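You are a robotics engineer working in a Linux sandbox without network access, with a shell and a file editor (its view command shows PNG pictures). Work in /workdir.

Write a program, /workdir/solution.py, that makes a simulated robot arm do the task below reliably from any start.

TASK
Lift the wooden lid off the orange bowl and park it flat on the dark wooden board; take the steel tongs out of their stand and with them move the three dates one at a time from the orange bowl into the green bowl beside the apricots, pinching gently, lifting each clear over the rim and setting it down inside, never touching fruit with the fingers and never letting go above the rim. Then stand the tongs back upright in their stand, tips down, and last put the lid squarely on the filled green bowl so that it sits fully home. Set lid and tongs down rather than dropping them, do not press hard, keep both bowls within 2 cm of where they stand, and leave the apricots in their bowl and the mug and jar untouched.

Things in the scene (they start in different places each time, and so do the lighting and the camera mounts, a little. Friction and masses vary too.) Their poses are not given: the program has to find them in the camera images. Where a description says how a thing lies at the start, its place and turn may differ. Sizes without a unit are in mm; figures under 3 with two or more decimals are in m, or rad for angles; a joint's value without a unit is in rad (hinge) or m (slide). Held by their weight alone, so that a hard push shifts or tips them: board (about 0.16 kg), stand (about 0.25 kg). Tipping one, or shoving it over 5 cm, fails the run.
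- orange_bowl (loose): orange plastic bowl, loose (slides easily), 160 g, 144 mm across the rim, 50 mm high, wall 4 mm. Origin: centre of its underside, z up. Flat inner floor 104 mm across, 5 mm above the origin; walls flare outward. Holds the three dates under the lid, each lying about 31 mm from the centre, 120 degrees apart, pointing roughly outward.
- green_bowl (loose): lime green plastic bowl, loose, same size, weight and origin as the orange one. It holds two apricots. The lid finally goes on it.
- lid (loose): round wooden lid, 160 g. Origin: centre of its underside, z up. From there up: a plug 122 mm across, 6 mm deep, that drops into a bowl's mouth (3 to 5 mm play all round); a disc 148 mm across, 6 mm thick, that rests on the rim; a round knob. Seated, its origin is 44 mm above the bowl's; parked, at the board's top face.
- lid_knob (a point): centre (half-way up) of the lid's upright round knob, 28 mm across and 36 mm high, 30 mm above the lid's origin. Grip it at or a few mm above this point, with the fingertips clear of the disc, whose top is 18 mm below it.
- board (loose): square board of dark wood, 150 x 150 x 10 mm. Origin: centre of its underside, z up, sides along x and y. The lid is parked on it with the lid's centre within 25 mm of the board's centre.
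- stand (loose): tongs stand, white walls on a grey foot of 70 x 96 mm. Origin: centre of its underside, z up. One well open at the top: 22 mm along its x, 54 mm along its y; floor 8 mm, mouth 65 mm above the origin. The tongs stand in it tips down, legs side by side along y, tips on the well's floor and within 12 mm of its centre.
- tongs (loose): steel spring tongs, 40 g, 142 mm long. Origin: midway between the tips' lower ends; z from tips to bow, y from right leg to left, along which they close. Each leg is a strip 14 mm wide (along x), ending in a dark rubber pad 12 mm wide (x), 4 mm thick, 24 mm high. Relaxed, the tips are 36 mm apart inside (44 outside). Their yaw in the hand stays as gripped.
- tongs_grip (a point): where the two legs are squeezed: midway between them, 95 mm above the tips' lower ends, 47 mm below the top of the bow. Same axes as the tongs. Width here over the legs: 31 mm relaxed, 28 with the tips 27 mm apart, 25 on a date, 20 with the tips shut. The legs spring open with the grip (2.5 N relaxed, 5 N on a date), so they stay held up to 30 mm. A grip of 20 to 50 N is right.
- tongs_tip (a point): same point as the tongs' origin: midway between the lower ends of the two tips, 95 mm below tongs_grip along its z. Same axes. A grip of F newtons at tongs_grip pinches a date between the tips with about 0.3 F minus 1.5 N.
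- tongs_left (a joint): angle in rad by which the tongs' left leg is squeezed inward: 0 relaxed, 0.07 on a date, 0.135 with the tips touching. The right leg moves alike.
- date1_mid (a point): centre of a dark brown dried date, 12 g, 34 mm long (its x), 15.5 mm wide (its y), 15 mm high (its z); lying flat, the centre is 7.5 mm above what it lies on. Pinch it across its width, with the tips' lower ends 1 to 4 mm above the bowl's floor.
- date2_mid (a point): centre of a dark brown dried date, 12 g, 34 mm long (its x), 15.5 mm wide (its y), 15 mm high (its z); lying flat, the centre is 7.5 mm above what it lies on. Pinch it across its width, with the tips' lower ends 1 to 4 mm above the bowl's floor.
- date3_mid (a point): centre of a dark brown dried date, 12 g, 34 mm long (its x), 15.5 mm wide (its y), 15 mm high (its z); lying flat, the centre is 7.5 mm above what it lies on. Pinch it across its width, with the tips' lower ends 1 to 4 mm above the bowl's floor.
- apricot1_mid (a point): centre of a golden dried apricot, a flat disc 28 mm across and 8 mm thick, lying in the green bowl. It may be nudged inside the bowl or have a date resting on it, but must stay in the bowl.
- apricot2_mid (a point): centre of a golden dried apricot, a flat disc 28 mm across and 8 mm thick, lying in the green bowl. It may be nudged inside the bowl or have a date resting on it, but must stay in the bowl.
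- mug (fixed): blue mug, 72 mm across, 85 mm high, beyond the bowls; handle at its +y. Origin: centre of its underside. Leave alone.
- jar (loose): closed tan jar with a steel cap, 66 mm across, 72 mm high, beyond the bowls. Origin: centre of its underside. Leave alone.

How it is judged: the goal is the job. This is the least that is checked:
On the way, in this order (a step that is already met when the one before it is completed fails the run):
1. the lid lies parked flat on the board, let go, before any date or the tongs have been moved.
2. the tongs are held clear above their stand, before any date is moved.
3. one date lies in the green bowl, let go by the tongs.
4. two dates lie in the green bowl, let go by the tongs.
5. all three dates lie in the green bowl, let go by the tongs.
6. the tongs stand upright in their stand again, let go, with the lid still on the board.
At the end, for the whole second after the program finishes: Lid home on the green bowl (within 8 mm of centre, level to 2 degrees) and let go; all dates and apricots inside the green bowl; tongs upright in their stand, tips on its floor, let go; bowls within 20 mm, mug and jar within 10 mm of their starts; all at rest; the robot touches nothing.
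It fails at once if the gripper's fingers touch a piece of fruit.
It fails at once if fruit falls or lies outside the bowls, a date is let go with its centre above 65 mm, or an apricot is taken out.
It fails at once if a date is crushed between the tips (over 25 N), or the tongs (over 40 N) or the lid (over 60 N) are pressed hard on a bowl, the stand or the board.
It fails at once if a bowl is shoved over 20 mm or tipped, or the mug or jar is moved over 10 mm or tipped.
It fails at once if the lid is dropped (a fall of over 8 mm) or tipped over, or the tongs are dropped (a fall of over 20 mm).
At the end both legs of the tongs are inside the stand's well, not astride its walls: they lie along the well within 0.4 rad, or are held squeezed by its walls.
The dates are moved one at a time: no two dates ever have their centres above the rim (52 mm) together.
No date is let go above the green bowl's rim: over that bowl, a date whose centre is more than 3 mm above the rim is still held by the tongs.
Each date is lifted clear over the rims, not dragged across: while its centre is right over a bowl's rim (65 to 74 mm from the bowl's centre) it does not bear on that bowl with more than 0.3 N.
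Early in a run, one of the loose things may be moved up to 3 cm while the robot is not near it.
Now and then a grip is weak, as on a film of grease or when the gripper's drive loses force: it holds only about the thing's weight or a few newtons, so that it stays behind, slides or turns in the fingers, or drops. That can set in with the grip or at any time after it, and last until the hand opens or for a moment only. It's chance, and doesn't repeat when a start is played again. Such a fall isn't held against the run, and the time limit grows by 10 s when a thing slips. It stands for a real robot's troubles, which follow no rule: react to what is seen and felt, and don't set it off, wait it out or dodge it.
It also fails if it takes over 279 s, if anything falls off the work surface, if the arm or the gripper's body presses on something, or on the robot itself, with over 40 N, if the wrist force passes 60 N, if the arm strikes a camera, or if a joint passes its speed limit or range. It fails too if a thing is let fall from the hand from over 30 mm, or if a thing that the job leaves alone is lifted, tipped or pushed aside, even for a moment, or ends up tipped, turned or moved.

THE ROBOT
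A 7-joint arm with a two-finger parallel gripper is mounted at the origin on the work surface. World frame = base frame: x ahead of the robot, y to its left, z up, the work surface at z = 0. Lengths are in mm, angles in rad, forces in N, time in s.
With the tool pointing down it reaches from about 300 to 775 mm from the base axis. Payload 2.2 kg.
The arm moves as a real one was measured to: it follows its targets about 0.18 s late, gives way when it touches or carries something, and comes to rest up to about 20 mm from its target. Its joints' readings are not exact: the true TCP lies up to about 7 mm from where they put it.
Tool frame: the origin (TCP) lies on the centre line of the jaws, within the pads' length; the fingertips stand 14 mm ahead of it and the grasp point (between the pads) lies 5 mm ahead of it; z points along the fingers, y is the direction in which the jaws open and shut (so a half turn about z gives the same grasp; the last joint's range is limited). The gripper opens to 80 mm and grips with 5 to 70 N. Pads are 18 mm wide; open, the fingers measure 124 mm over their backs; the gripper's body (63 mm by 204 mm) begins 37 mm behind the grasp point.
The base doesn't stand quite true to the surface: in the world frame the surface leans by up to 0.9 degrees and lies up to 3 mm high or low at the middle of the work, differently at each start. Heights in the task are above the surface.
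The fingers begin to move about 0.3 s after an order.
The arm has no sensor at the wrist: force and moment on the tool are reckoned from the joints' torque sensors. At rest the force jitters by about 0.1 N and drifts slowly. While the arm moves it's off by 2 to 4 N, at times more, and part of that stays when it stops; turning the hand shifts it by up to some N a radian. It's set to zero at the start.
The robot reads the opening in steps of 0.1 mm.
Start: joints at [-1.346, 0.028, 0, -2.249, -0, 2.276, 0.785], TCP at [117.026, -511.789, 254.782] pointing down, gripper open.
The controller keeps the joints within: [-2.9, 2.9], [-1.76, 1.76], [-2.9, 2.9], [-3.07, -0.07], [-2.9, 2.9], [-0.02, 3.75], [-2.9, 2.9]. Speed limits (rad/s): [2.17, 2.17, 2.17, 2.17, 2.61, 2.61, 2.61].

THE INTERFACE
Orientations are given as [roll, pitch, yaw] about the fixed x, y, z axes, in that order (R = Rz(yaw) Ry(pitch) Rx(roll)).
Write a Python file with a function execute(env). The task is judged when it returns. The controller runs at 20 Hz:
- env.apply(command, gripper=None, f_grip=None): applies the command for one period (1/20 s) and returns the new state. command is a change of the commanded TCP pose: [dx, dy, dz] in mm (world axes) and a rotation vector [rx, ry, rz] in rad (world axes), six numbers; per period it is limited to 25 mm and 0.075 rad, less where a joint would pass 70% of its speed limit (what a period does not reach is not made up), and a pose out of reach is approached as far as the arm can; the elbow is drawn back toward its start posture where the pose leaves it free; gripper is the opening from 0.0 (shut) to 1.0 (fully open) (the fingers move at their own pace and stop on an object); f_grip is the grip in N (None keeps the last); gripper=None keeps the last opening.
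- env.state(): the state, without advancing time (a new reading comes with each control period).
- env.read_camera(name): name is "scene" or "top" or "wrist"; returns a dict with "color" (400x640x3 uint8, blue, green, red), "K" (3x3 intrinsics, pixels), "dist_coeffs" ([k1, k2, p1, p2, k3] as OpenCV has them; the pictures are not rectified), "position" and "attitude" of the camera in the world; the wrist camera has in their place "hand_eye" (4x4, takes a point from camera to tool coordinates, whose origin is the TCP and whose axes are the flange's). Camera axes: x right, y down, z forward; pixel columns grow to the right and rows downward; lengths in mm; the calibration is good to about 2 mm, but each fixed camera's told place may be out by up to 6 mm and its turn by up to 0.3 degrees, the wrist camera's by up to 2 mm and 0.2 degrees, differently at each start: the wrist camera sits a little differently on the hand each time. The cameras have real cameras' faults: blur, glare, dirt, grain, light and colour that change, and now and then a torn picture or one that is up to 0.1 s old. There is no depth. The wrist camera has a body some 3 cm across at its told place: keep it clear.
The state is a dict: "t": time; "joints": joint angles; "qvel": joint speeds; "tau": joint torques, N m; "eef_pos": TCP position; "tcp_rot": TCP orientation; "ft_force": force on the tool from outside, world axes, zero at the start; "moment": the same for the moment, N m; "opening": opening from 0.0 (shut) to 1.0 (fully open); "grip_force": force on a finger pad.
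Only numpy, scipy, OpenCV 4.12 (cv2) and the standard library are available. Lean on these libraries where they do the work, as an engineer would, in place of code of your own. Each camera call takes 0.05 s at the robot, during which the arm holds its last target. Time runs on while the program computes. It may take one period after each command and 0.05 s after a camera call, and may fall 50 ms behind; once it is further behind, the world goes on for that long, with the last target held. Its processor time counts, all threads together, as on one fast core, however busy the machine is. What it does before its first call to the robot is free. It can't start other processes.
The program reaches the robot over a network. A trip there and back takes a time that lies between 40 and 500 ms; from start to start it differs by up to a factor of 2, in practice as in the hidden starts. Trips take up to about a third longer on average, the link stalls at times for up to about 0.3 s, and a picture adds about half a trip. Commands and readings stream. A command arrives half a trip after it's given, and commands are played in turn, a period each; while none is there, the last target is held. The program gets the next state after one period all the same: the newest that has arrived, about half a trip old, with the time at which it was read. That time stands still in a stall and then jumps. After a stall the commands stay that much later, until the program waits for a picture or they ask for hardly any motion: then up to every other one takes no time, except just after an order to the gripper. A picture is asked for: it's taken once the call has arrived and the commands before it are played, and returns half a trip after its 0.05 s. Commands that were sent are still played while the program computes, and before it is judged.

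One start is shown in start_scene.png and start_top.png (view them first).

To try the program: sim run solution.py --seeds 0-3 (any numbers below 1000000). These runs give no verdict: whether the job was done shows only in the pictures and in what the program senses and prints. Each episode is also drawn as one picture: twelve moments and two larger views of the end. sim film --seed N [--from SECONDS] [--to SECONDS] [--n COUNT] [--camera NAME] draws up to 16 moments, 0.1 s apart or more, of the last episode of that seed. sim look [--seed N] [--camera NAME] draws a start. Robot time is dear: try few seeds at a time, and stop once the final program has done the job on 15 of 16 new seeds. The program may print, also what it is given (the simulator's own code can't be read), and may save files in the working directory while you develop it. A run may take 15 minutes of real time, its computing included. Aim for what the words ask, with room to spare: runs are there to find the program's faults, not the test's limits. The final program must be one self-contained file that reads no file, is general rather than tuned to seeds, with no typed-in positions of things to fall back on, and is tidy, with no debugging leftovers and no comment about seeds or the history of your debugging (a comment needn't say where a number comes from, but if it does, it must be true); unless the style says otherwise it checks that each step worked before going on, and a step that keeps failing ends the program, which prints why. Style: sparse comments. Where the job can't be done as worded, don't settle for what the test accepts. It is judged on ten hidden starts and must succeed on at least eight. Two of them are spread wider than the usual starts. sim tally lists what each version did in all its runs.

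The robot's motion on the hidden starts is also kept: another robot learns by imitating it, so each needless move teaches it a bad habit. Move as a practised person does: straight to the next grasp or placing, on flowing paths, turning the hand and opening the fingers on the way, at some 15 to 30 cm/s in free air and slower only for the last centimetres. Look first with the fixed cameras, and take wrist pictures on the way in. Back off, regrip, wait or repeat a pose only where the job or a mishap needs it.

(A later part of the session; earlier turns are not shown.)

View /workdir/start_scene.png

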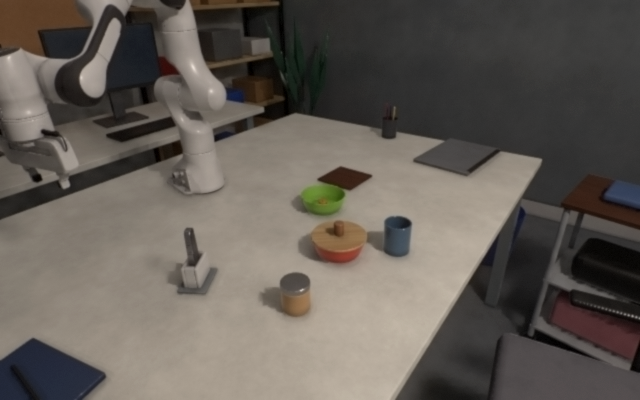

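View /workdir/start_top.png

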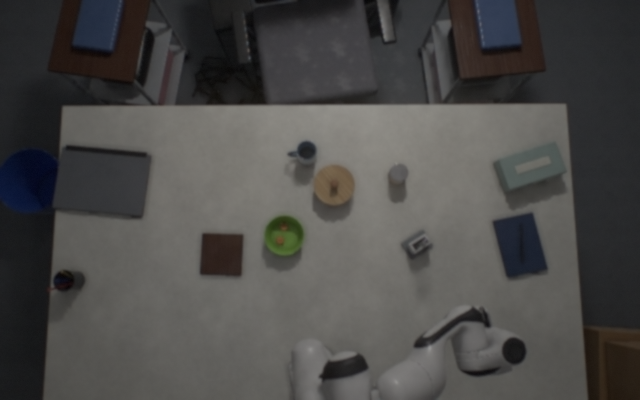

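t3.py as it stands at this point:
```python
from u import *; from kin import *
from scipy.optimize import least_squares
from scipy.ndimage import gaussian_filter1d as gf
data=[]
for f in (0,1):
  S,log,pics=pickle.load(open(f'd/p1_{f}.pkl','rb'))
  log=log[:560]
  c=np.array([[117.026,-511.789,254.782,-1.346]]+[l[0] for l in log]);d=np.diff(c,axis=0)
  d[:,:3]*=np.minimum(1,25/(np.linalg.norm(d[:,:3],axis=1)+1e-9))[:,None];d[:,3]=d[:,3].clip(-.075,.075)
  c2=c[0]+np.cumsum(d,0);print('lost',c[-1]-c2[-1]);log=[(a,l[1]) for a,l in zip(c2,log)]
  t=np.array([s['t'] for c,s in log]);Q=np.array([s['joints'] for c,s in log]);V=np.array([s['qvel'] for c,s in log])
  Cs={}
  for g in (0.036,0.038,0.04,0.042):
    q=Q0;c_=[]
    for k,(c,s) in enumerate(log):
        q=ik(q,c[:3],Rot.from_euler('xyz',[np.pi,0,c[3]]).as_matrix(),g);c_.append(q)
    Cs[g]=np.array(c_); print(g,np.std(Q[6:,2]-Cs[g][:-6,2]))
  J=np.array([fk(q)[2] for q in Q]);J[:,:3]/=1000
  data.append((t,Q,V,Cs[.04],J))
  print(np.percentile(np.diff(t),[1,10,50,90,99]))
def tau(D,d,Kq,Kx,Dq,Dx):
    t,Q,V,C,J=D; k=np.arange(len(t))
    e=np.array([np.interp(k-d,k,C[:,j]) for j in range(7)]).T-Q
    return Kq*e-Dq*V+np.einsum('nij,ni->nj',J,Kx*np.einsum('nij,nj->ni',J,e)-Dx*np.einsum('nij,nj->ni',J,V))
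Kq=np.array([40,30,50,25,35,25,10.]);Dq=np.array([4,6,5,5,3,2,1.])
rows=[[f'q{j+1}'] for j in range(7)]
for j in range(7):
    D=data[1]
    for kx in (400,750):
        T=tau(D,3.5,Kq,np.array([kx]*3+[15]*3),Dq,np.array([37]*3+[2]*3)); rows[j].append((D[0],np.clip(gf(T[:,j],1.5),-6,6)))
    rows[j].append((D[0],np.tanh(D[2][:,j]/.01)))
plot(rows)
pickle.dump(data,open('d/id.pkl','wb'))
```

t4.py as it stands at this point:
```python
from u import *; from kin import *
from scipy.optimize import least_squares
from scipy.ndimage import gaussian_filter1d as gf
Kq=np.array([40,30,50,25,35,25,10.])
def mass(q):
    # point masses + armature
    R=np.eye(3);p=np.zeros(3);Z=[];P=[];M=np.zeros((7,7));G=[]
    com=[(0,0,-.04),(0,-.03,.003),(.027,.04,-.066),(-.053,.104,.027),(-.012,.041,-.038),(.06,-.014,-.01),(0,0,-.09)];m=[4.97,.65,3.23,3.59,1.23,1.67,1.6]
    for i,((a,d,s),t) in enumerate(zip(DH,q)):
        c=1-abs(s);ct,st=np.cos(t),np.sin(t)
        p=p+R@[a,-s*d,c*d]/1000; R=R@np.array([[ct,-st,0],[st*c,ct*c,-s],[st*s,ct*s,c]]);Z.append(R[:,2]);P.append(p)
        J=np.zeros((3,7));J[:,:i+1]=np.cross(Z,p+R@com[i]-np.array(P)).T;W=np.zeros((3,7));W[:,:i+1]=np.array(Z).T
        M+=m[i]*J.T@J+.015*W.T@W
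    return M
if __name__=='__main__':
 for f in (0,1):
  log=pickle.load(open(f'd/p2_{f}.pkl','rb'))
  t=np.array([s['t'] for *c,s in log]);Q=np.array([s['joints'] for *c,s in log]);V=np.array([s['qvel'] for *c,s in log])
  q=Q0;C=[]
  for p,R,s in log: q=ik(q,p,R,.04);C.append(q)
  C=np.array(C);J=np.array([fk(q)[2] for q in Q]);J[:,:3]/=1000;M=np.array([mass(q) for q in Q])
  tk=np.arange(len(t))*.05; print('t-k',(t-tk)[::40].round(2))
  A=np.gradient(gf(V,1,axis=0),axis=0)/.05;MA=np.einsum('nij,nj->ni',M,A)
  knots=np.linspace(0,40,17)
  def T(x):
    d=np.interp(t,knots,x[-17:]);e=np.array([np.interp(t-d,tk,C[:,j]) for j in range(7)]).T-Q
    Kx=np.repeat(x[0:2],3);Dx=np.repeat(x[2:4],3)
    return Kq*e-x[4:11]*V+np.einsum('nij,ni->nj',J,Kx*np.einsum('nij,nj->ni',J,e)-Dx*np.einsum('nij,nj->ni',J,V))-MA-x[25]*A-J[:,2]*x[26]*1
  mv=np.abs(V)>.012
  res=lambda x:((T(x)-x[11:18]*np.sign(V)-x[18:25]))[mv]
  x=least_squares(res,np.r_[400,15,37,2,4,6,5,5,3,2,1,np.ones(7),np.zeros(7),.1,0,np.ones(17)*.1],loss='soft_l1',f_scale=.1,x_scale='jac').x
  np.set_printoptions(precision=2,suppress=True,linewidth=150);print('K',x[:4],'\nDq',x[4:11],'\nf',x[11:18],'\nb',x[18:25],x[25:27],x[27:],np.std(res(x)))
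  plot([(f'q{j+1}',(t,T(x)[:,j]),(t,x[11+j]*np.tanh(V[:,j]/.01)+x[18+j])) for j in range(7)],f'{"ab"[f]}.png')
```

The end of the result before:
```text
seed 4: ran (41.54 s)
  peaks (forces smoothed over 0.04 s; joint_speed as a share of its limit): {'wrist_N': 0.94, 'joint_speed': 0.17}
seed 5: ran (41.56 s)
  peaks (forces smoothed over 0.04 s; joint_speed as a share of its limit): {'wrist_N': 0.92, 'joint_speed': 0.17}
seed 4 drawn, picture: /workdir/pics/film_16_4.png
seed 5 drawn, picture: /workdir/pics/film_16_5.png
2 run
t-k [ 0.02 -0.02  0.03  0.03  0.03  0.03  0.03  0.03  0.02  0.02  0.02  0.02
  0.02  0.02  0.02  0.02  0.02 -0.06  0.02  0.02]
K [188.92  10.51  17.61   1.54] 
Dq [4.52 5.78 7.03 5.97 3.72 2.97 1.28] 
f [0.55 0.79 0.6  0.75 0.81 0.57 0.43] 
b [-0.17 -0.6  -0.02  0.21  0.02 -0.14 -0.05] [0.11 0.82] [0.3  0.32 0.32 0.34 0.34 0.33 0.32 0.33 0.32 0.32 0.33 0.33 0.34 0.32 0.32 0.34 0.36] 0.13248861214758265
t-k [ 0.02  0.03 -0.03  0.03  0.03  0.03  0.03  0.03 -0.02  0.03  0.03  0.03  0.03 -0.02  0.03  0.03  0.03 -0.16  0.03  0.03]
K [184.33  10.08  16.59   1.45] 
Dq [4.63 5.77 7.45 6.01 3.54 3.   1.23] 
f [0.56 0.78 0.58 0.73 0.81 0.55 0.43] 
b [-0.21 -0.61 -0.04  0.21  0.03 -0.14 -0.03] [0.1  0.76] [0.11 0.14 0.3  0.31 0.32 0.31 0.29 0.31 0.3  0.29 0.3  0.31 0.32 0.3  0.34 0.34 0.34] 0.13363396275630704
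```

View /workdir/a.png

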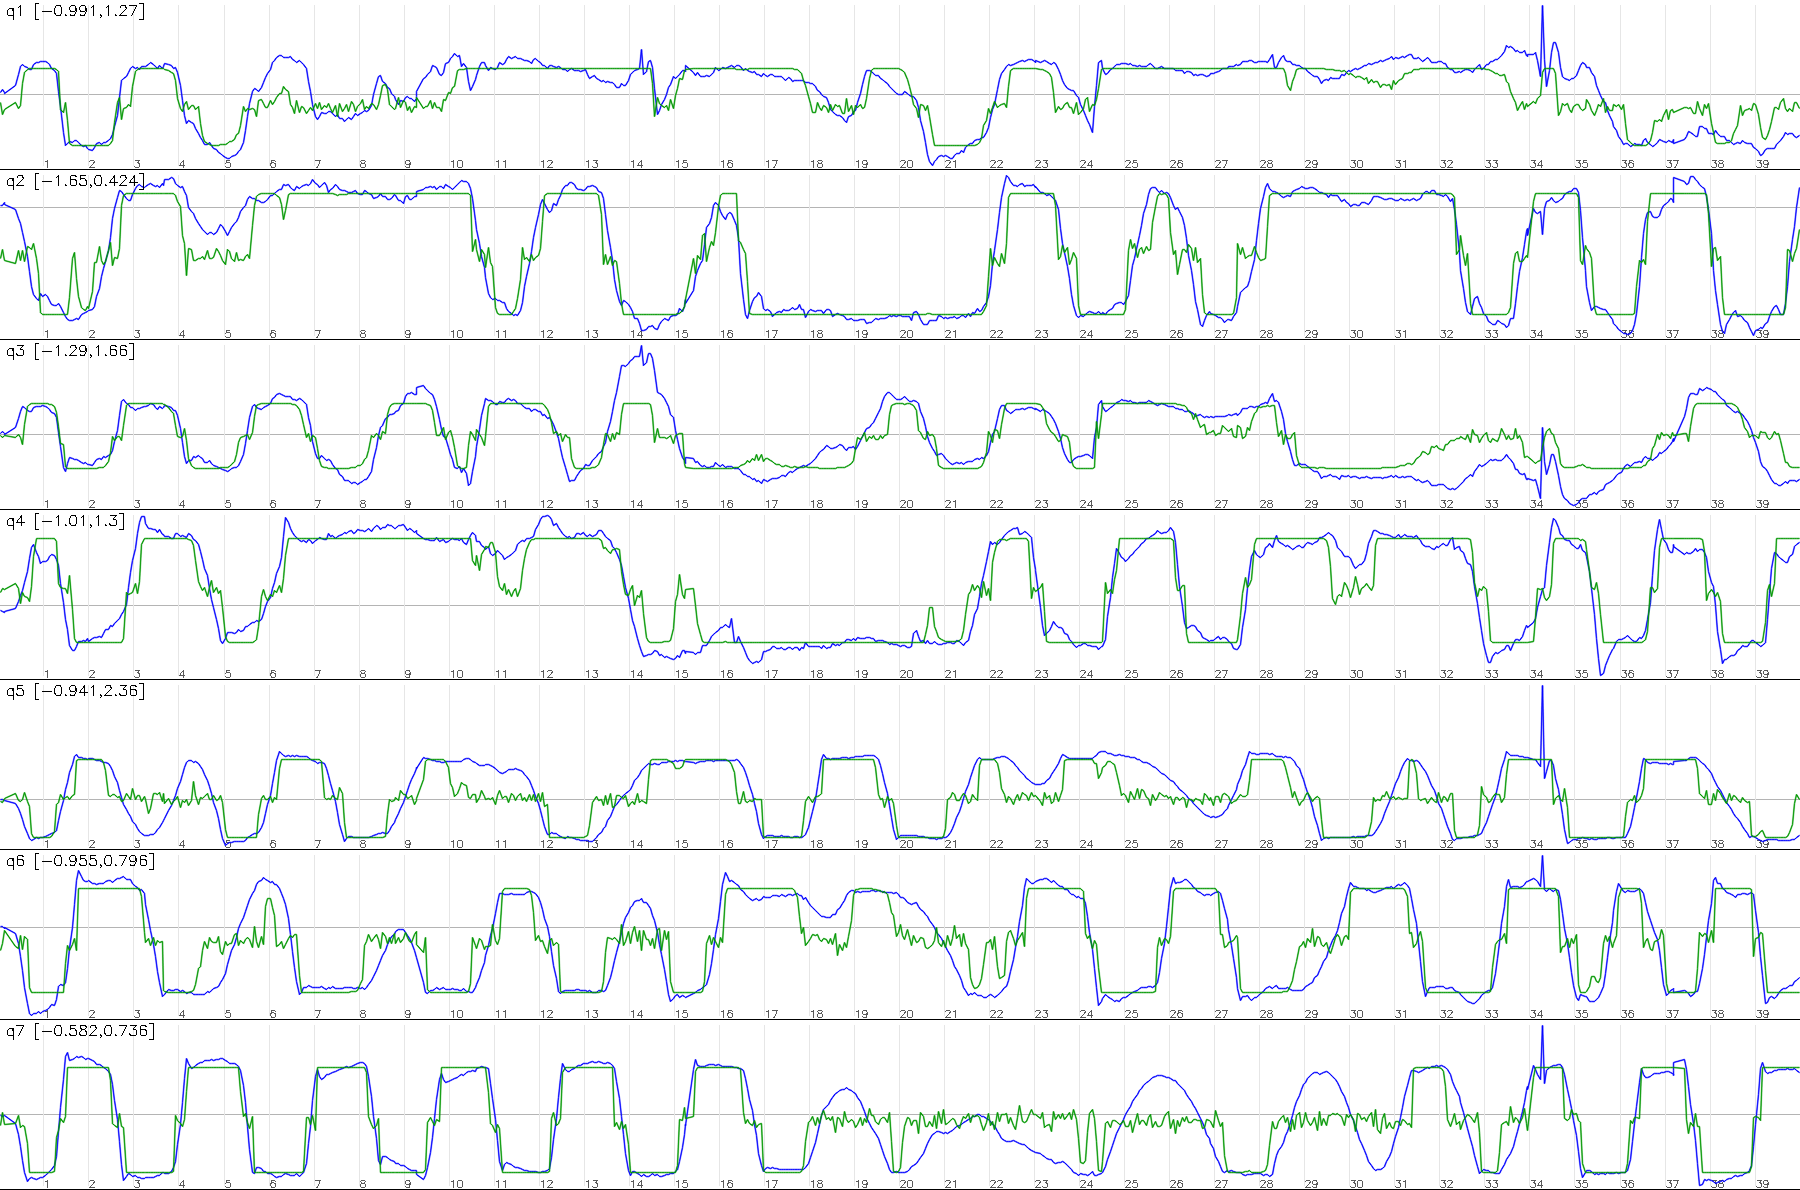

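```bash
cd /workdir; cat > t5.py <<'E'
from t4 import *
np.set_printoptions(precision=2,suppress=True,linewidth=150)
def ik2(q,p,R,g,mode):
    for i in range(3):
        a,B,J=fk(q);J[:3]/=1000
        e=np.r_[(p-a)/1000,Rot.from_matrix(R@B.T).as_rotvec()];Ji=np.linalg.pinv(J);N=np.eye(7)-Ji@J
        n=N[:,2]*-q[2]
        if mode==1: n=n/N[2,2]*.45
        if mode==2: n=N@((Q0-q)*[0,0,1,0,1,0,0])
        if mode==3: n=N@((Q0-q)*[0,1,1,1,1,1,0])
        q=q+Ji@e+(g*n if i==0 else 0)
    return q
log=pickle.load(open(f'd/p2_0.pkl','rb'))
t=np.array([s['t'] for *c,s in log]);Q=np.array([s['joints'] for *c,s in log]);V=np.array([s['qvel'] for *c,s in log])
J0=np.array([fk(q)[2] for q in Q]);J0[:,:3]/=1000;M=np.array([mass(q) for q in Q]);Z=np.array([fk(q)[1][:,2] for q in Q])
tk=np.arange(len(t))*.05
A=np.gradient(gf(V,1,axis=0),axis=0)/.05;MA=np.einsum('nij,nj->ni',M,A)
dJ=np.cross(J0[:,3:].transpose(0,2,1),Z[:,None]).transpose(0,2,1)
for mode,g in [(0,.04),(0,.036),(1,.04),(2,.04),(2,.035),(3,.04)]:
  q=Q0;C=[]
  for p,R,s in log: q=ik2(q,p,R,g,mode);C.append(q)
  C=np.array(C)
  def T(x):
    J=J0.copy();J[:,:3]+=dJ*x[27]
    e=np.array([np.interp(t-x[28],tk,C[:,j]) for j in range(7)]).T-Q
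    Kx=np.repeat(x[0:2],3);Dx=np.repeat(x[2:4],3)
    return Kq*e-x[4:11]*V+np.einsum('nij,ni->nj',J,Kx*np.einsum('nij,nj->ni',J,e)-Dx*np.einsum('nij,nj->ni',J,V))-MA-x[25]*A-J0[:,2]*x[26]
  mv=np.abs(V)>.012
  res=lambda x:((T(x)-x[11:18]*np.sign(V)-x[18:25]))[mv]
  r=least_squares(res,np.r_[400,15,37,2,4,6,5,5,3,2,1,np.ones(7),np.zeros(7),.1,0,0,.25],loss='soft_l1',f_scale=.1,x_scale='jac');x=r.x
  print(mode,g,'cost',r.cost,'K',x[:4],'Dq',x[4:11],'\n  f',x[11:18],'b',x[18:25],x[25:])
E
python3 t5.py
```

```text
0 0.04 cost 9.7465716062447 K [339.48  12.86  29.37   1.59] Dq [4.05 5.66 5.25 5.31 2.82 2.37 1.19] 
  f [0.62 1.08 0.68 0.9  0.81 0.55 0.45] b [-0.27 -0.35 -0.06 -0.04  0.03 -0.19 -0.05] [ 0.05  2.25 -0.09  0.35]
0 0.036 cost 15.214853127221833 K [305.86  11.69  28.3    1.57] Dq [4.31 5.66 5.2  5.34 2.86 2.51 1.13] 
  f [0.48 1.02 0.54 0.86 0.8  0.54 0.43] b [-0.38 -0.4   0.07  0.01  0.03 -0.19 -0.04] [ 0.06  1.92 -0.09  0.35]
1 0.04 cost 12.240437206898285 K [323.82  12.25  28.44   1.58] Dq [4.65 5.68 5.44 5.33 2.84 2.42 1.15] 
  f [0.55 1.05 0.6  0.88 0.8  0.55 0.44] b [-0.33 -0.36  0.   -0.03  0.03 -0.19 -0.04] [ 0.05  2.11 -0.09  0.35]
2 0.04 cost 9.104617551444514 K [391.8   14.7   30.28   1.76] Dq [4.22 5.62 4.44 5.29 2.56 2.08 1.13] 
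  f [0.77 1.17 0.85 0.97 0.84 0.56 0.48] b [-0.19 -0.3  -0.22 -0.1   0.04 -0.19 -0.05] [ 0.03  2.68 -0.1   0.36]
2 0.035 cost 7.2993882182226635 K [346.06  12.96  29.51   1.63] Dq [4.1  5.64 4.67 5.29 2.75 2.32 1.14] 
  f [0.63 1.09 0.67 0.91 0.82 0.55 0.46] b [-0.3  -0.36 -0.06 -0.04  0.03 -0.19 -0.05] [ 0.05  2.28 -0.1   0.36]
3 0.04 cost 15.253153156104144 K [416.35  15.35  31.01   1.8 ] Dq [4.71 5.6  4.38 5.27 2.47 1.96 1.13] 
  f [0.83 1.22 0.93 1.01 0.85 0.56 0.49] b [-0.16 -0.29 -0.29 -0.12  0.05 -0.19 -0.06] [ 0.02  2.85 -0.1   0.36]
```

```bash
cd /workdir; cat > t6.py <<'E'
from t4 import *
np.set_printoptions(precision=2,suppress=True,linewidth=150)
def ik2(q,p,R,g,w,damp):
    for i in range(3):
        a,B,J=fk(q);J[:3]/=1000
        e=np.r_[(p-a)/1000,Rot.from_matrix(R@B.T).as_rotvec()];Ji=np.linalg.pinv(J);N=np.eye(7)-Ji@J
        q=q+Ji@e+(g*N@((Q0-q)*w) if i==0 else 0)
    return q
for f in (0,1):
 log=pickle.load(open(f'd/p2_{f}.pkl','rb'))
 t=np.array([s['t'] for *c,s in log]);Q=np.array([s['joints'] for *c,s in log]);V=np.array([s['qvel'] for *c,s in log])
 J0=np.array([fk(q)[2] for q in Q]);J0[:,:3]/=1000;M=np.array([mass(q) for q in Q]);Z=np.array([fk(q)[1][:,2] for q in Q])
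 tk=np.arange(len(t))*.05;knots=np.linspace(0,40,11)
 A=np.gradient(gf(V,1,axis=0),axis=0)/.05;MA=np.einsum('nij,nj->ni',M,A)
 J=J0.copy();J[:,:3]-=.0986*np.cross(J0[:,3:].transpose(0,2,1),Z[:,None]).transpose(0,2,1)
 for g,w in [(.037,[0,0,1,0,1,0,0]),(.036,[0,0,1,0,1,0,0]),(.038,[0,0,1,0,1,0,0]),(.039,[0,0,1,0,.5,0,0]),(.04,[0,0,1,0,0,0,0])]:
  q=Q0;C=[]
  for p,R,s in log: q=ik2(q,p,R,g,np.array(w),0);C.append(q)
  C=np.array(C)
  def T(x):
    e=np.array([np.interp(t-np.interp(t,knots,x[-11:]),tk,C[:,j]) for j in range(7)]).T-Q
    Kx=np.repeat([400,15],3);Dx=np.repeat([37,2],3)
    return Kq*e-x[4:11]*V+np.einsum('nij,ni->nj',J,Kx*np.einsum('nij,nj->ni',J,e)-Dx*np.einsum('nij,nj->ni',J,V))-MA-x[25]*A-J0[:,2]*x[26]
  mv=np.abs(V)>.012
  res=lambda x:((T(x)-x[11:18]*np.sign(V)-x[18:25]))[mv]
  r=least_squares(res,np.r_[400,15,37,2,4,6,5,5,3,2,1,np.ones(7),np.zeros(7),.1,0,np.ones(11)*.3],loss='soft_l1',f_scale=.1);x=r.x
  print(w,g,'cost',r.cost,'Dq',x[4:11],'\n  f',x[11:18],'b',x[18:25],x[25:])
  if g==.037: plot([(f'q{j+1}',(t,T(x)[:,j]),(t,x[11+j]*np.tanh(V[:,j]/.01)+x[18+j])) for j in range(7)],f'{"ab"[f]}.png')
E
python3 t6.py
```

View /workdir/a.png

```text
[0, 0, 1, 0, 1, 0, 0] 0.037 cost 5.314999641174786 Dq [4.48 5.71 5.11 5.47 2.73 2.16 0.96] 
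  f [0.72 1.19 0.75 0.99 0.86 0.58 0.52] b [-0.28 -0.3  -0.14 -0.11  0.03 -0.19 -0.05] [0.09 2.75 0.35 0.35 0.35 0.35 0.35 0.35 0.35 0.35 0.34 0.35 0.38]
[0, 0, 1, 0, 1, 0, 0] 0.036 cost 5.440107379358406 Dq [4.39 5.67 4.8  5.44 2.71 2.15 0.94] 
  f [0.69 1.19 0.73 0.98 0.86 0.58 0.52] b [-0.31 -0.3  -0.11 -0.11  0.03 -0.19 -0.05] [0.09 2.75 0.35 0.35 0.35 0.35 0.35 0.35 0.35 0.35 0.34 0.35 0.38]
[0, 0, 1, 0, 1, 0, 0] 0.038 cost 5.7309172277095 Dq [4.56 5.75 5.43 5.5  2.77 2.18 0.99] 
  f [0.75 1.2  0.77 0.99 0.86 0.58 0.52] b [-0.25 -0.3  -0.18 -0.11  0.03 -0.19 -0.05] [0.09 2.75 0.35 0.35 0.35 0.35 0.35 0.35 0.35 0.35 0.34 0.35 0.38]
[0, 0, 1, 0, 0.5, 0, 0] 0.039 cost 5.708716894030821 Dq [4.35 5.71 5.39 5.44 2.73 2.16 0.96] 
  f [0.71 1.19 0.74 0.99 0.85 0.58 0.52] b [-0.28 -0.29 -0.13 -0.12  0.03 -0.19 -0.05] [0.09 2.77 0.35 0.35 0.35 0.35 0.35 0.35 0.35 0.35 0.35 0.35 0.38]
[0, 0, 1, 0, 0, 0, 0] 0.04 cost 8.829724094099955 Dq [4.22 5.68 5.04 5.39 2.68 2.13 0.91] 
  f [0.67 1.19 0.72 0.98 0.85 0.58 0.52] b [-0.31 -0.28 -0.07 -0.14  0.03 -0.2  -0.05] [0.08 2.79 0.35 0.35 0.35 0.35 0.34 0.35 0.35 0.35 0.35 0.35 0.38]
[0, 0, 1, 0, 1, 0, 0] 0.037 cost 9.31590839041486 Dq [4.67 5.7  5.64 5.52 2.98 2.2  0.97] 
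  f [0.74 1.19 0.73 0.98 0.85 0.57 0.52] b [-0.33 -0.29 -0.18 -0.13  0.03 -0.2  -0.04] [0.1  2.77 0.12 0.26 0.34 0.32 0.32 0.32 0.33 0.32 0.32 0.36 0.36]
[0, 0, 1, 0, 1, 0, 0] 0.036 cost 9.565471650934898 Dq [4.65 5.67 5.22 5.49 2.96 2.19 0.95] 
  f [0.71 1.19 0.71 0.98 0.85 0.57 0.52] b [-0.36 -0.29 -0.14 -0.13  0.03 -0.2  -0.04] [0.1  2.77 0.12 0.26 0.34 0.32 0.32 0.32 0.33 0.32 0.32 0.36 0.36]
[0, 0, 1, 0, 1, 0, 0] 0.038 cost 9.54872250065615 Dq [4.71 5.74 6.13 5.54 3.01 2.21 0.99] 
  f [0.77 1.19 0.74 0.99 0.86 0.57 0.52] b [-0.3  -0.29 -0.22 -0.14  0.03 -0.2  -0.04] [0.11 2.78 0.12 0.26 0.34 0.32 0.32 0.32 0.32 0.32 0.32 0.36 0.36]
[0, 0, 1, 0, 0.5, 0, 0] 0.039 cost 9.831306161256844 Dq [4.57 5.7  5.81 5.49 2.96 2.19 0.97] 
  f [0.73 1.19 0.72 0.98 0.85 0.57 0.52] b [-0.33 -0.28 -0.16 -0.14  0.03 -0.2  -0.04] [0.1  2.79 0.12 0.26 0.34 0.32 0.32 0.32 0.33 0.32 0.32 0.36 0.36]
[0, 0, 1, 0, 0, 0, 0] 0.04 cost 13.033139586841504 Dq [4.56 5.67 5.28 5.45 2.92 2.17 0.94] 
  f [0.68 1.19 0.71 0.98 0.84 0.57 0.52] b [-0.37 -0.27 -0.1  -0.16  0.03 -0.2  -0.03] [0.09 2.81 0.12 0.27 0.34 0.32 0.32 0.32 0.33 0.33 0.32 0.36 0.36]
```

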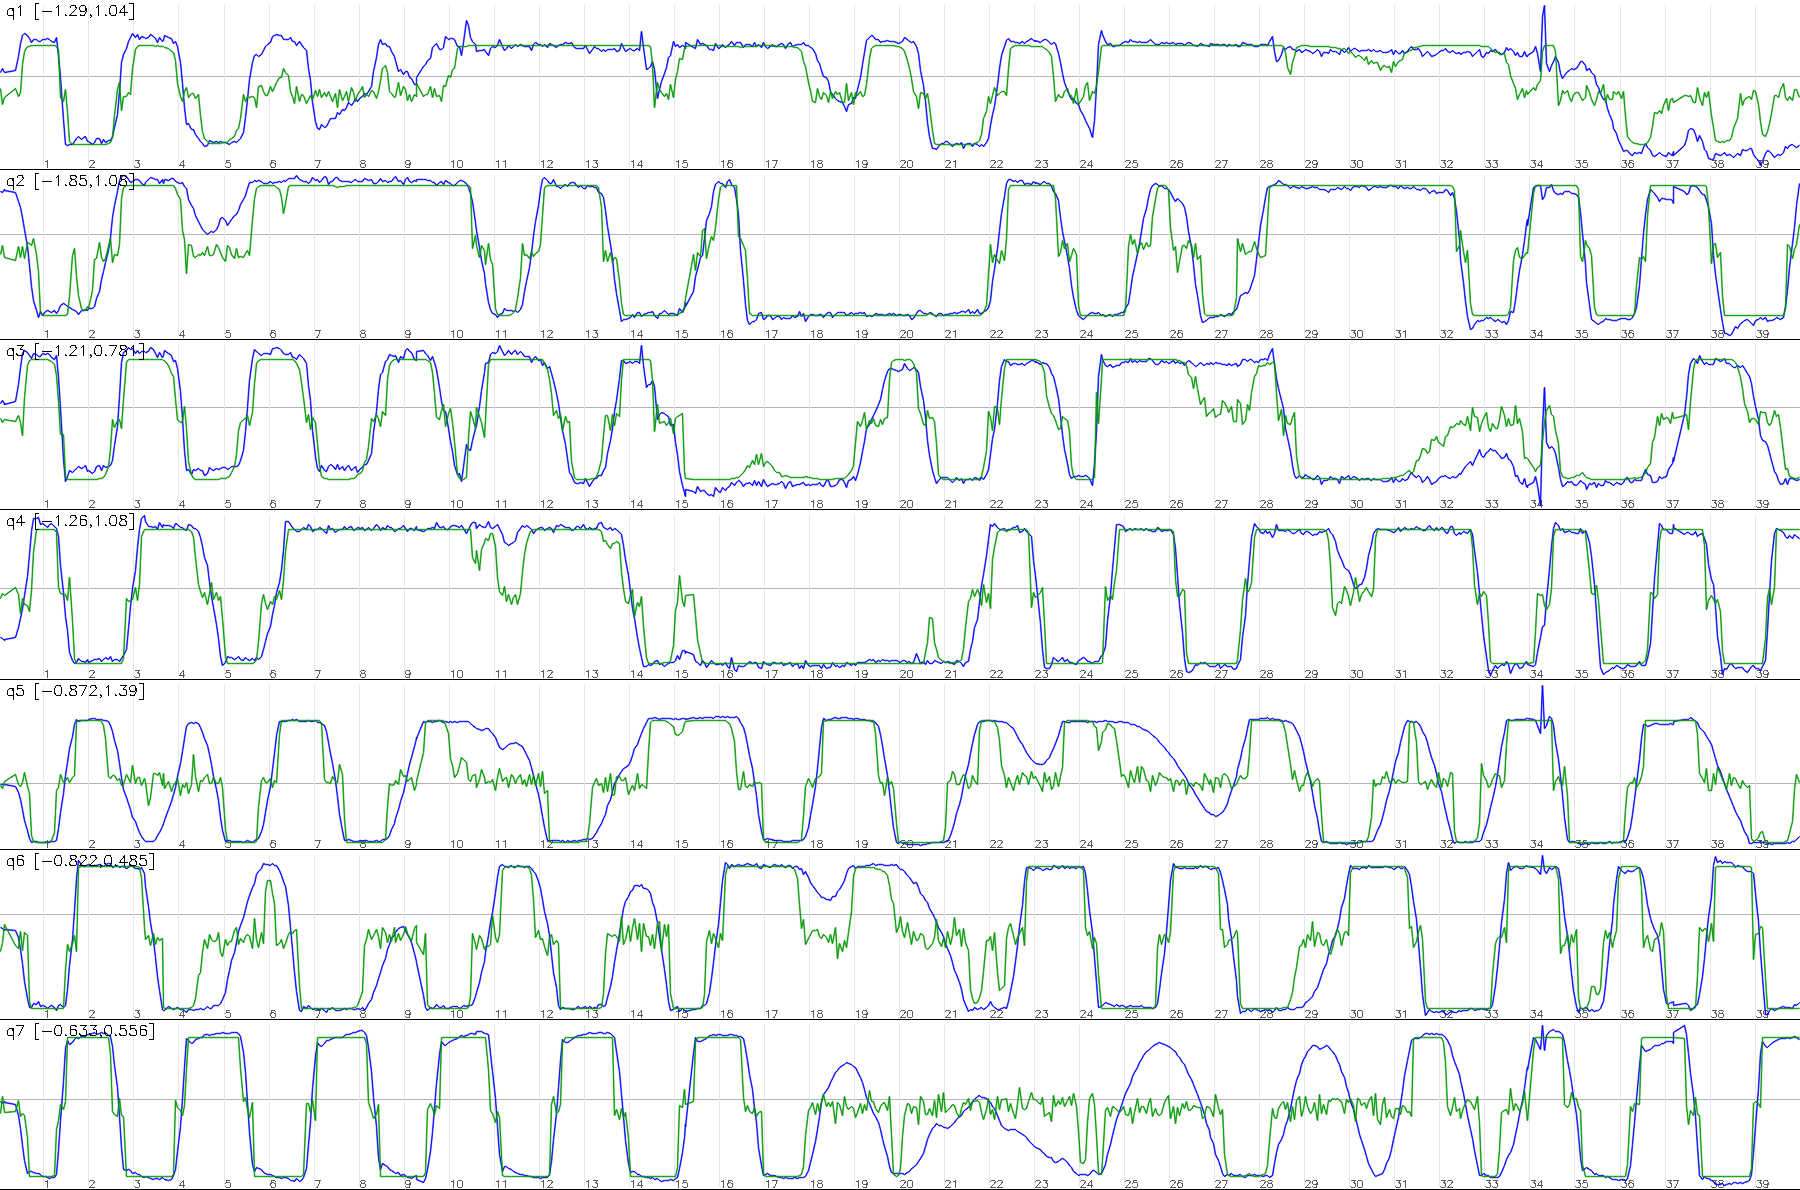

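```bash
cd /workdir; cat > arm.py <<'E'
from collections import deque

import cv2
import numpy as np
from scipy.spatial.transform import Rotation as Rot

DT = 0.05

# ---------------------------------------------------------------- arm

LINKS = [(0, 333, 0), (0, 0, -1), (0, 316, 1), (82.5, 0, 1), (-82.5, 384, -1), (0, 0, 1), (88, 205.6, 1)]
START_JOINTS = np.array([-1.346, 0.028, 0, -2.249, 0, 2.276, 0.785])
START_TCP = np.array([117.026, -511.789, 254.782])
FLANGE = 98.6

# The arm acts as springs and dampers (joint and flange space, SI units) working against dry friction.
JOINT_K = np.diag([40, 30, 50, 25, 35, 25, 10.0])
JOINT_D = np.diag([4.4, 5.7, 5.1, 5.4, 2.8, 2.2, 1.0])
FLANGE_K = np.diag([400, 400, 400, 15, 15, 15.0])
FLANGE_D = np.diag([37, 37, 37, 2, 2, 2.0])
FRICTION = np.array([0.72, 1.19, 0.74, 0.99, 0.86, 0.58, 0.52])
TORQUE_BIAS = np.array([-0.28, -0.30, -0.14, -0.11, 0.03, -0.19, -0.05])
HAND_SAG = 2.75
ELBOW_PULL = 0.037 * np.array([0, 0, 1, 0, 1, 0, 0])


def kinematics(q):
    """TCP position, rotation and Jacobian (m, rad)."""
    rot, pos, axes, origins = np.eye(3), np.zeros(3), [], []
    for (a, d, s), angle in zip(LINKS, q - [0, 0, 0, 0, 0, 0, np.pi / 4]):
        c, ca, sa = 1 - abs(s), np.cos(angle), np.sin(angle)
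        pos = pos + rot @ [a, -s * d, c * d]
        rot = rot @ np.array([[ca, -sa, 0], [sa * c, ca * c, -s], [sa * s, ca * s, c]])
        axes.append(rot[:, 2])
        origins.append(pos)
    axes = np.array(axes)
    return pos, rot, np.vstack([np.cross(axes, pos - np.array(origins)).T / 1000, axes.T])


def shifted(jac, lever):
    return np.vstack([jac[:3] + np.cross(jac[3:].T, lever / 1000).T, jac[3:]])


def rotvec(rot):
    return cv2.Rodrigues(rot)[0].ravel()


def rotation(vec):
    return cv2.Rodrigues(np.asarray(vec, float))[0]


def pointing_down(yaw):
    c, s = np.cos(yaw), np.sin(yaw)
    return np.array([[c, s, 0], [s, -c, 0], [0, 0, -1.0]])


class Arm:
    """Streams poses of a work point fixed in the tool frame, making up for the arm's friction and sag."""

    def __init__(self, env):
        self.env, self.state = env, env.state()
        self.pos, self.yaw = START_TCP.copy(), START_JOINTS[0]
        self.point = np.zeros(3)
        self.sent_pos, self.sent_rot = START_TCP.copy(), pointing_down(self.yaw)
        self.q_sent, self.q = START_JOINTS.copy(), START_JOINTS.copy()
        self.drag, self.trim, self.vel = np.zeros(7), np.zeros(6), np.zeros(6)
        self.recent = deque([np.r_[self.pos, self.yaw]] * 14, maxlen=14)
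        self.load, self.touching = 0.0, False
        self.order = (None, None)

    def measured(self):
        rot = Rot.from_euler("xyz", self.state["tcp_rot"]).as_matrix()
        return self.state["eef_pos"] + rot @ self.point, rot

    def error(self, pose):
        pos, rot = self.measured()
        return np.r_[pose[:3] - pos, rotvec(pointing_down(pose[3]) @ rot.T)]

    def step(self, pos, yaw):
        self.pos, self.yaw = np.array(pos, float), yaw
        self.recent.append(np.r_[pos, yaw])
        # The link's delay varies, so the error is taken against the nearest of the recent poses.
        past = np.array(self.recent)
        here, _ = self.measured()
        blend = np.linspace(0, 1, 4, endpoint=False)[:, None, None]
        cand = (past[:-3] * (1 - blend) + past[1:-2] * blend).reshape(-1, 4)
        turn = (cand[:, 3] - self.state["tcp_rot"][2] + np.pi) % (2 * np.pi) - np.pi
        err = self.error(cand[np.argmin(((cand[:, :3] - here) ** 2).sum(1) + (40 * turn) ** 2)])
        speed = np.linalg.norm((past[-1] - past[-9]) * [1, 1, 1, 60]) / (8 * DT)
        calm = np.clip(1.5 - speed / P['v'], 0, 1)
        dead = np.array([P['dead']] * 3 + [P['deadr']] * 3)
        err -= np.clip(err, -dead, dead)
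        if self.touching:
            err[:] = 0
        self.trim += P['k'] * calm * err - 0.05 * (1 - calm) * self.trim
        self.trim = np.clip(self.trim, -np.array([8] * 3 + [0.03] * 3), [8] * 3 + [0.03] * 3)

        rot = rotation(self.trim[3:]) @ pointing_down(yaw)
        tcp = self.pos + self.trim[:3] - rot @ self.point
        at, facing, jac = kinematics(self.q)
        inverse = np.linalg.pinv(jac)
        move = inverse @ np.r_[(tcp - at) / 1000, rotvec(rot @ facing.T)]
        flange = shifted(jac, -FLANGE * facing[:, 2])
        give = np.linalg.inv(JOINT_K + flange.T @ FLANGE_K @ flange)
        damping = (JOINT_D + flange.T @ FLANGE_D @ flange) / DT
        vel = jac @ move / DT
        inertia = P['m'] * (vel - self.vel)[:3] / DT
        self.vel = vel
        torque = TORQUE_BIAS + jac[:3].T @ (inertia + [0, 0, HAND_SAG + self.load])

        # Find the elbow's swing that balances the springs; with it, each joint's direction is known.
        null = np.linalg.svd(jac)[2][-1]
        pull = null * (null @ (ELBOW_PULL * (START_JOINTS - self.q_sent)))
        swing = null @ pull + np.sinh(np.linspace(-6, 6, 121)) * 1e-4
        moves = move + swing[:, None] * null
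        drags = self.drag + np.clip(np.clip(self.drag + moves / P['eps'], -1, 1) - self.drag, -P['rate'], P['rate'])
        leads = (torque + drags * FRICTION + moves @ damping * P['d']) @ give
        best = np.argmin(np.abs((self.q + moves + leads - self.q_sent - pull) @ null))
        self.q, self.drag = self.q + moves[best], drags[best]
        lead = jac @ leads[best]

        shift = tcp + 1000 * lead[:3] - self.sent_pos
        spin = rotvec(rotation(lead[3:]) @ rot @ self.sent_rot.T)
        _, _, jac = kinematics(self.q_sent)
        dq = np.linalg.pinv(jac) @ np.r_[shift / 1000, spin]
        share = 1 / max(1, np.linalg.norm(shift) / 24, np.linalg.norm(spin) / 0.072, np.abs(dq).max() / 0.068)
        self.sent_pos, self.sent_rot = self.sent_pos + share * shift, rotation(share * spin) @ self.sent_rot
        self.q_sent = self.q_sent + share * dq + pull
        at, facing, jac = kinematics(self.q_sent)
        self.q_sent += np.linalg.pinv(jac) @ np.r_[(self.sent_pos - at) / 1000, rotvec(self.sent_rot @ facing.T)]
        self.state = self.env.apply(share * np.r_[shift, spin], *self.order)
        self.order = (None, None)
P=dict(v=80,dead=.3,deadr=.003,k=.08,m=5,eps=.0007,rate=.7,d=1)
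E
cat > fake.py <<'E'
import numpy as np, kin
from t4 import mass
from arm import *
class Fake:
    def __init__(s,delay,seed=0,mis=1):
        r=np.random.default_rng(seed);s.r=r
        s.q=kin.Q0.copy();s.v=np.zeros(7);s.qc=kin.Q0.copy();s.p=START_TCP.copy();s.R=pointing_down(-1.346);s.queue=[None]*delay;s.t=0
        s.f=FRICTION*(1+mis*r.normal(0,.06,7));s.b=TORQUE_BIAS+mis*r.normal(0,1,7)*[.15,.12,.08,.08,.03,.03,.03];s.g=.037+mis*r.normal(0,.001);s.sent=[]
    def state(s):
        p,R,J=kinematics(s.q);return dict(t=s.t,eef_pos=p,tcp_rot=Rot.from_matrix(R).as_euler('xyz'),joints=s.q,qvel=s.v)
    def apply(s,c,*a):
        s.sent.append(c);s.queue.append(c);c=s.queue.pop(0);old=s.qc
        if c is not None: s.p=s.p+c[:3];s.R=rotation(c[3:])@s.R
        q=s.qc
        for i in range(2):
            a,B,J=kinematics(q);Ji=np.linalg.pinv(J)
            q=q+Ji@np.r_[(s.p-a)/1000,rotvec(s.R@B.T)]+(s.g*(np.eye(7)-Ji@J)@((kin.Q0-q)*[0,0,1,0,1,0,0]) if i==0 else 0)
        s.qc=q
        p,R,J=kinematics(s.q);F=shifted(J,-98.6*R[:,2]);K=JOINT_K+F.T@FLANGE_K@F;D=JOINT_D+F.T@FLANGE_D@F;M=mass(s.q)+.09*np.eye(7);h=.0125
        A=M/h+D+K*h
        for i in range(4):
            rhs=M@s.v/h+K@(old+(q-old)*(i+1)/4-s.q)-s.b-J[2]*2.75
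            v=s.v.copy()
            for it in range(12):
                for j in range(7):
                    u=rhs[j]-A[j]@v+A[j,j]*v[j];v[j]=np.sign(u)*max(abs(u)-s.f[j],0)/A[j,j]
            s.v=v;s.q=s.q+h*v
        s.t+=.05;return s.state()
def trial(seed,delay,mis=1,rec=None):
    r=np.random.default_rng(seed);e=Fake(delay,seed,mis);a=Arm(e);a.point=np.array([0,0,112.]);a.pos=a.pos-[0,0,112];a.recent.extend([np.r_[a.pos,a.yaw]]*14);out=[];H=[]
    def go(p,T,w):
        s=np.r_[a.pos,a.yaw];n=int(T*20)
        for i in range(1,n+w+1):
            u=min(1,i/n);x=s+(p-s)*(u**3*(10-15*u+6*u*u));a.step(x[:3],x[3]);H.append(x)
            if rec is not None: rec.append(np.r_[a.error(H[max(0,len(H)-1-delay)]),e.sent[-1]])
    for k in range(5):
        R,az=r.uniform(430,680),(-.7 if k==0 else az+r.uniform(-.6,.8));p=np.array([R*np.cos(az),R*np.sin(az),75,az+r.uniform(-.8,.8)])
        go(p,.8+np.linalg.norm(p[:3]-a.pos)/230+abs(p[3]-a.yaw)*.6,delay+2);e0=a.error(p)
        p=p+[*r.normal(0,3,2),-68,r.normal(0,.05)];go(p,1.4,delay+1);e1=a.error(p);go(p,.05,10);e2=a.error(p)
        out.append([e0,e1,e2]);go(p+[0,0,68,0],.9,0)
    return np.array(out)
def ev(a):
    P.update(a[0]);return trial(a[1],[2,4,7][a[1]%3])
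if __name__=='__main__':
    from multiprocessing import Pool
    np.set_printoptions(precision=2,suppress=True,linewidth=170);base=dict(P)
    import sys
    for ch in eval(sys.argv[1]):
        with Pool(4) as pl:o=np.concatenate(pl.map(ev,[({**base,**ch},s) for s in range(8)]))
        f=lambda e:np.array([np.sqrt((e[:,:2]**2).sum(1).mean()),np.hypot(e[:,0],e[:,1]).max(),np.sqrt((e[:,2]**2).mean()),np.abs(e[:,2]).max(),1000*np.sqrt((e[:,3:5]**2).sum(1).mean()),1000*e[:,5].std()])
        print(ch,*[f(o[:,i]) for i in range(3)])
E
export OMP_NUM_THREADS=1 OPENBLAS_NUM_THREADS=1; time python3 fake.py "[{},{'k':0},{'k':.13},{'m':0},{'m':8},{'eps':.0003},{'eps':.002},{'rate':.35},{'v':150},{'d':.5}]"
```

```text
{} [0.88 1.63 1.06 3.17 2.8  5.03] [0.98 1.81 1.42 3.33 1.85 2.09] [0.61 1.55 0.91 1.92 2.66 1.8 ]
{'k': 0} [0.81 1.39 1.24 3.63 3.28 4.93] [1.03 1.66 1.46 2.32 1.77 2.83] [1.02 1.54 1.53 2.39 1.75 2.67]
{'k': 0.13} [0.97 2.   0.82 2.69 2.5  5.3 ] [1.14 2.49 1.46 3.57 1.9  1.97] [0.88 1.99 1.37 2.49 2.47 1.51]
{'m': 0} [1.78 3.34 1.27 3.49 1.63 5.51] [0.92 1.68 2.92 4.87 1.68 1.86] [0.99 2.45 2.3  3.7  1.65 1.44]
{'m': 8} [1.26 2.86 0.95 3.05 3.9  5.24] [1.33 2.13 0.85 2.56 2.8  2.53] [0.6  1.67 0.54 1.32 2.55 1.95]
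{'eps': 0.0003} [0.85 1.66 0.99 3.13 2.67 5.05] [1.09 1.94 1.41 3.03 1.75 2.06] [0.59 1.29 1.   2.1  2.21 1.43]
{'eps': 0.002} [1.02 1.74 1.17 3.83 3.22 5.37] [0.97 1.79 1.45 3.72 2.11 2.61] [1.06 2.31 0.99 1.65 2.86 2.37]
{'rate': 0.35} [0.94 1.75 1.21 4.09 3.06 5.34] [1.12 2.02 1.4  3.67 1.94 2.19] [0.64 1.52 0.92 2.1  2.62 1.8 ]
{'v': 150} [0.84 1.7  0.91 2.86 2.86 5.7 ] [1.13 2.29 1.48 3.9  1.9  2.21] [0.63 1.33 0.92 1.97 2.64 1.75]
{'d': 0.5} [0.79 1.52 0.53 1.89 1.89 2.57] [0.63 1.17 0.67 1.87 1.55 1.66] [0.68 1.89 0.55 1.37 1.89 1.44]

real	1m25.234s
user	4m58.459s
sys	0m1.005s
```

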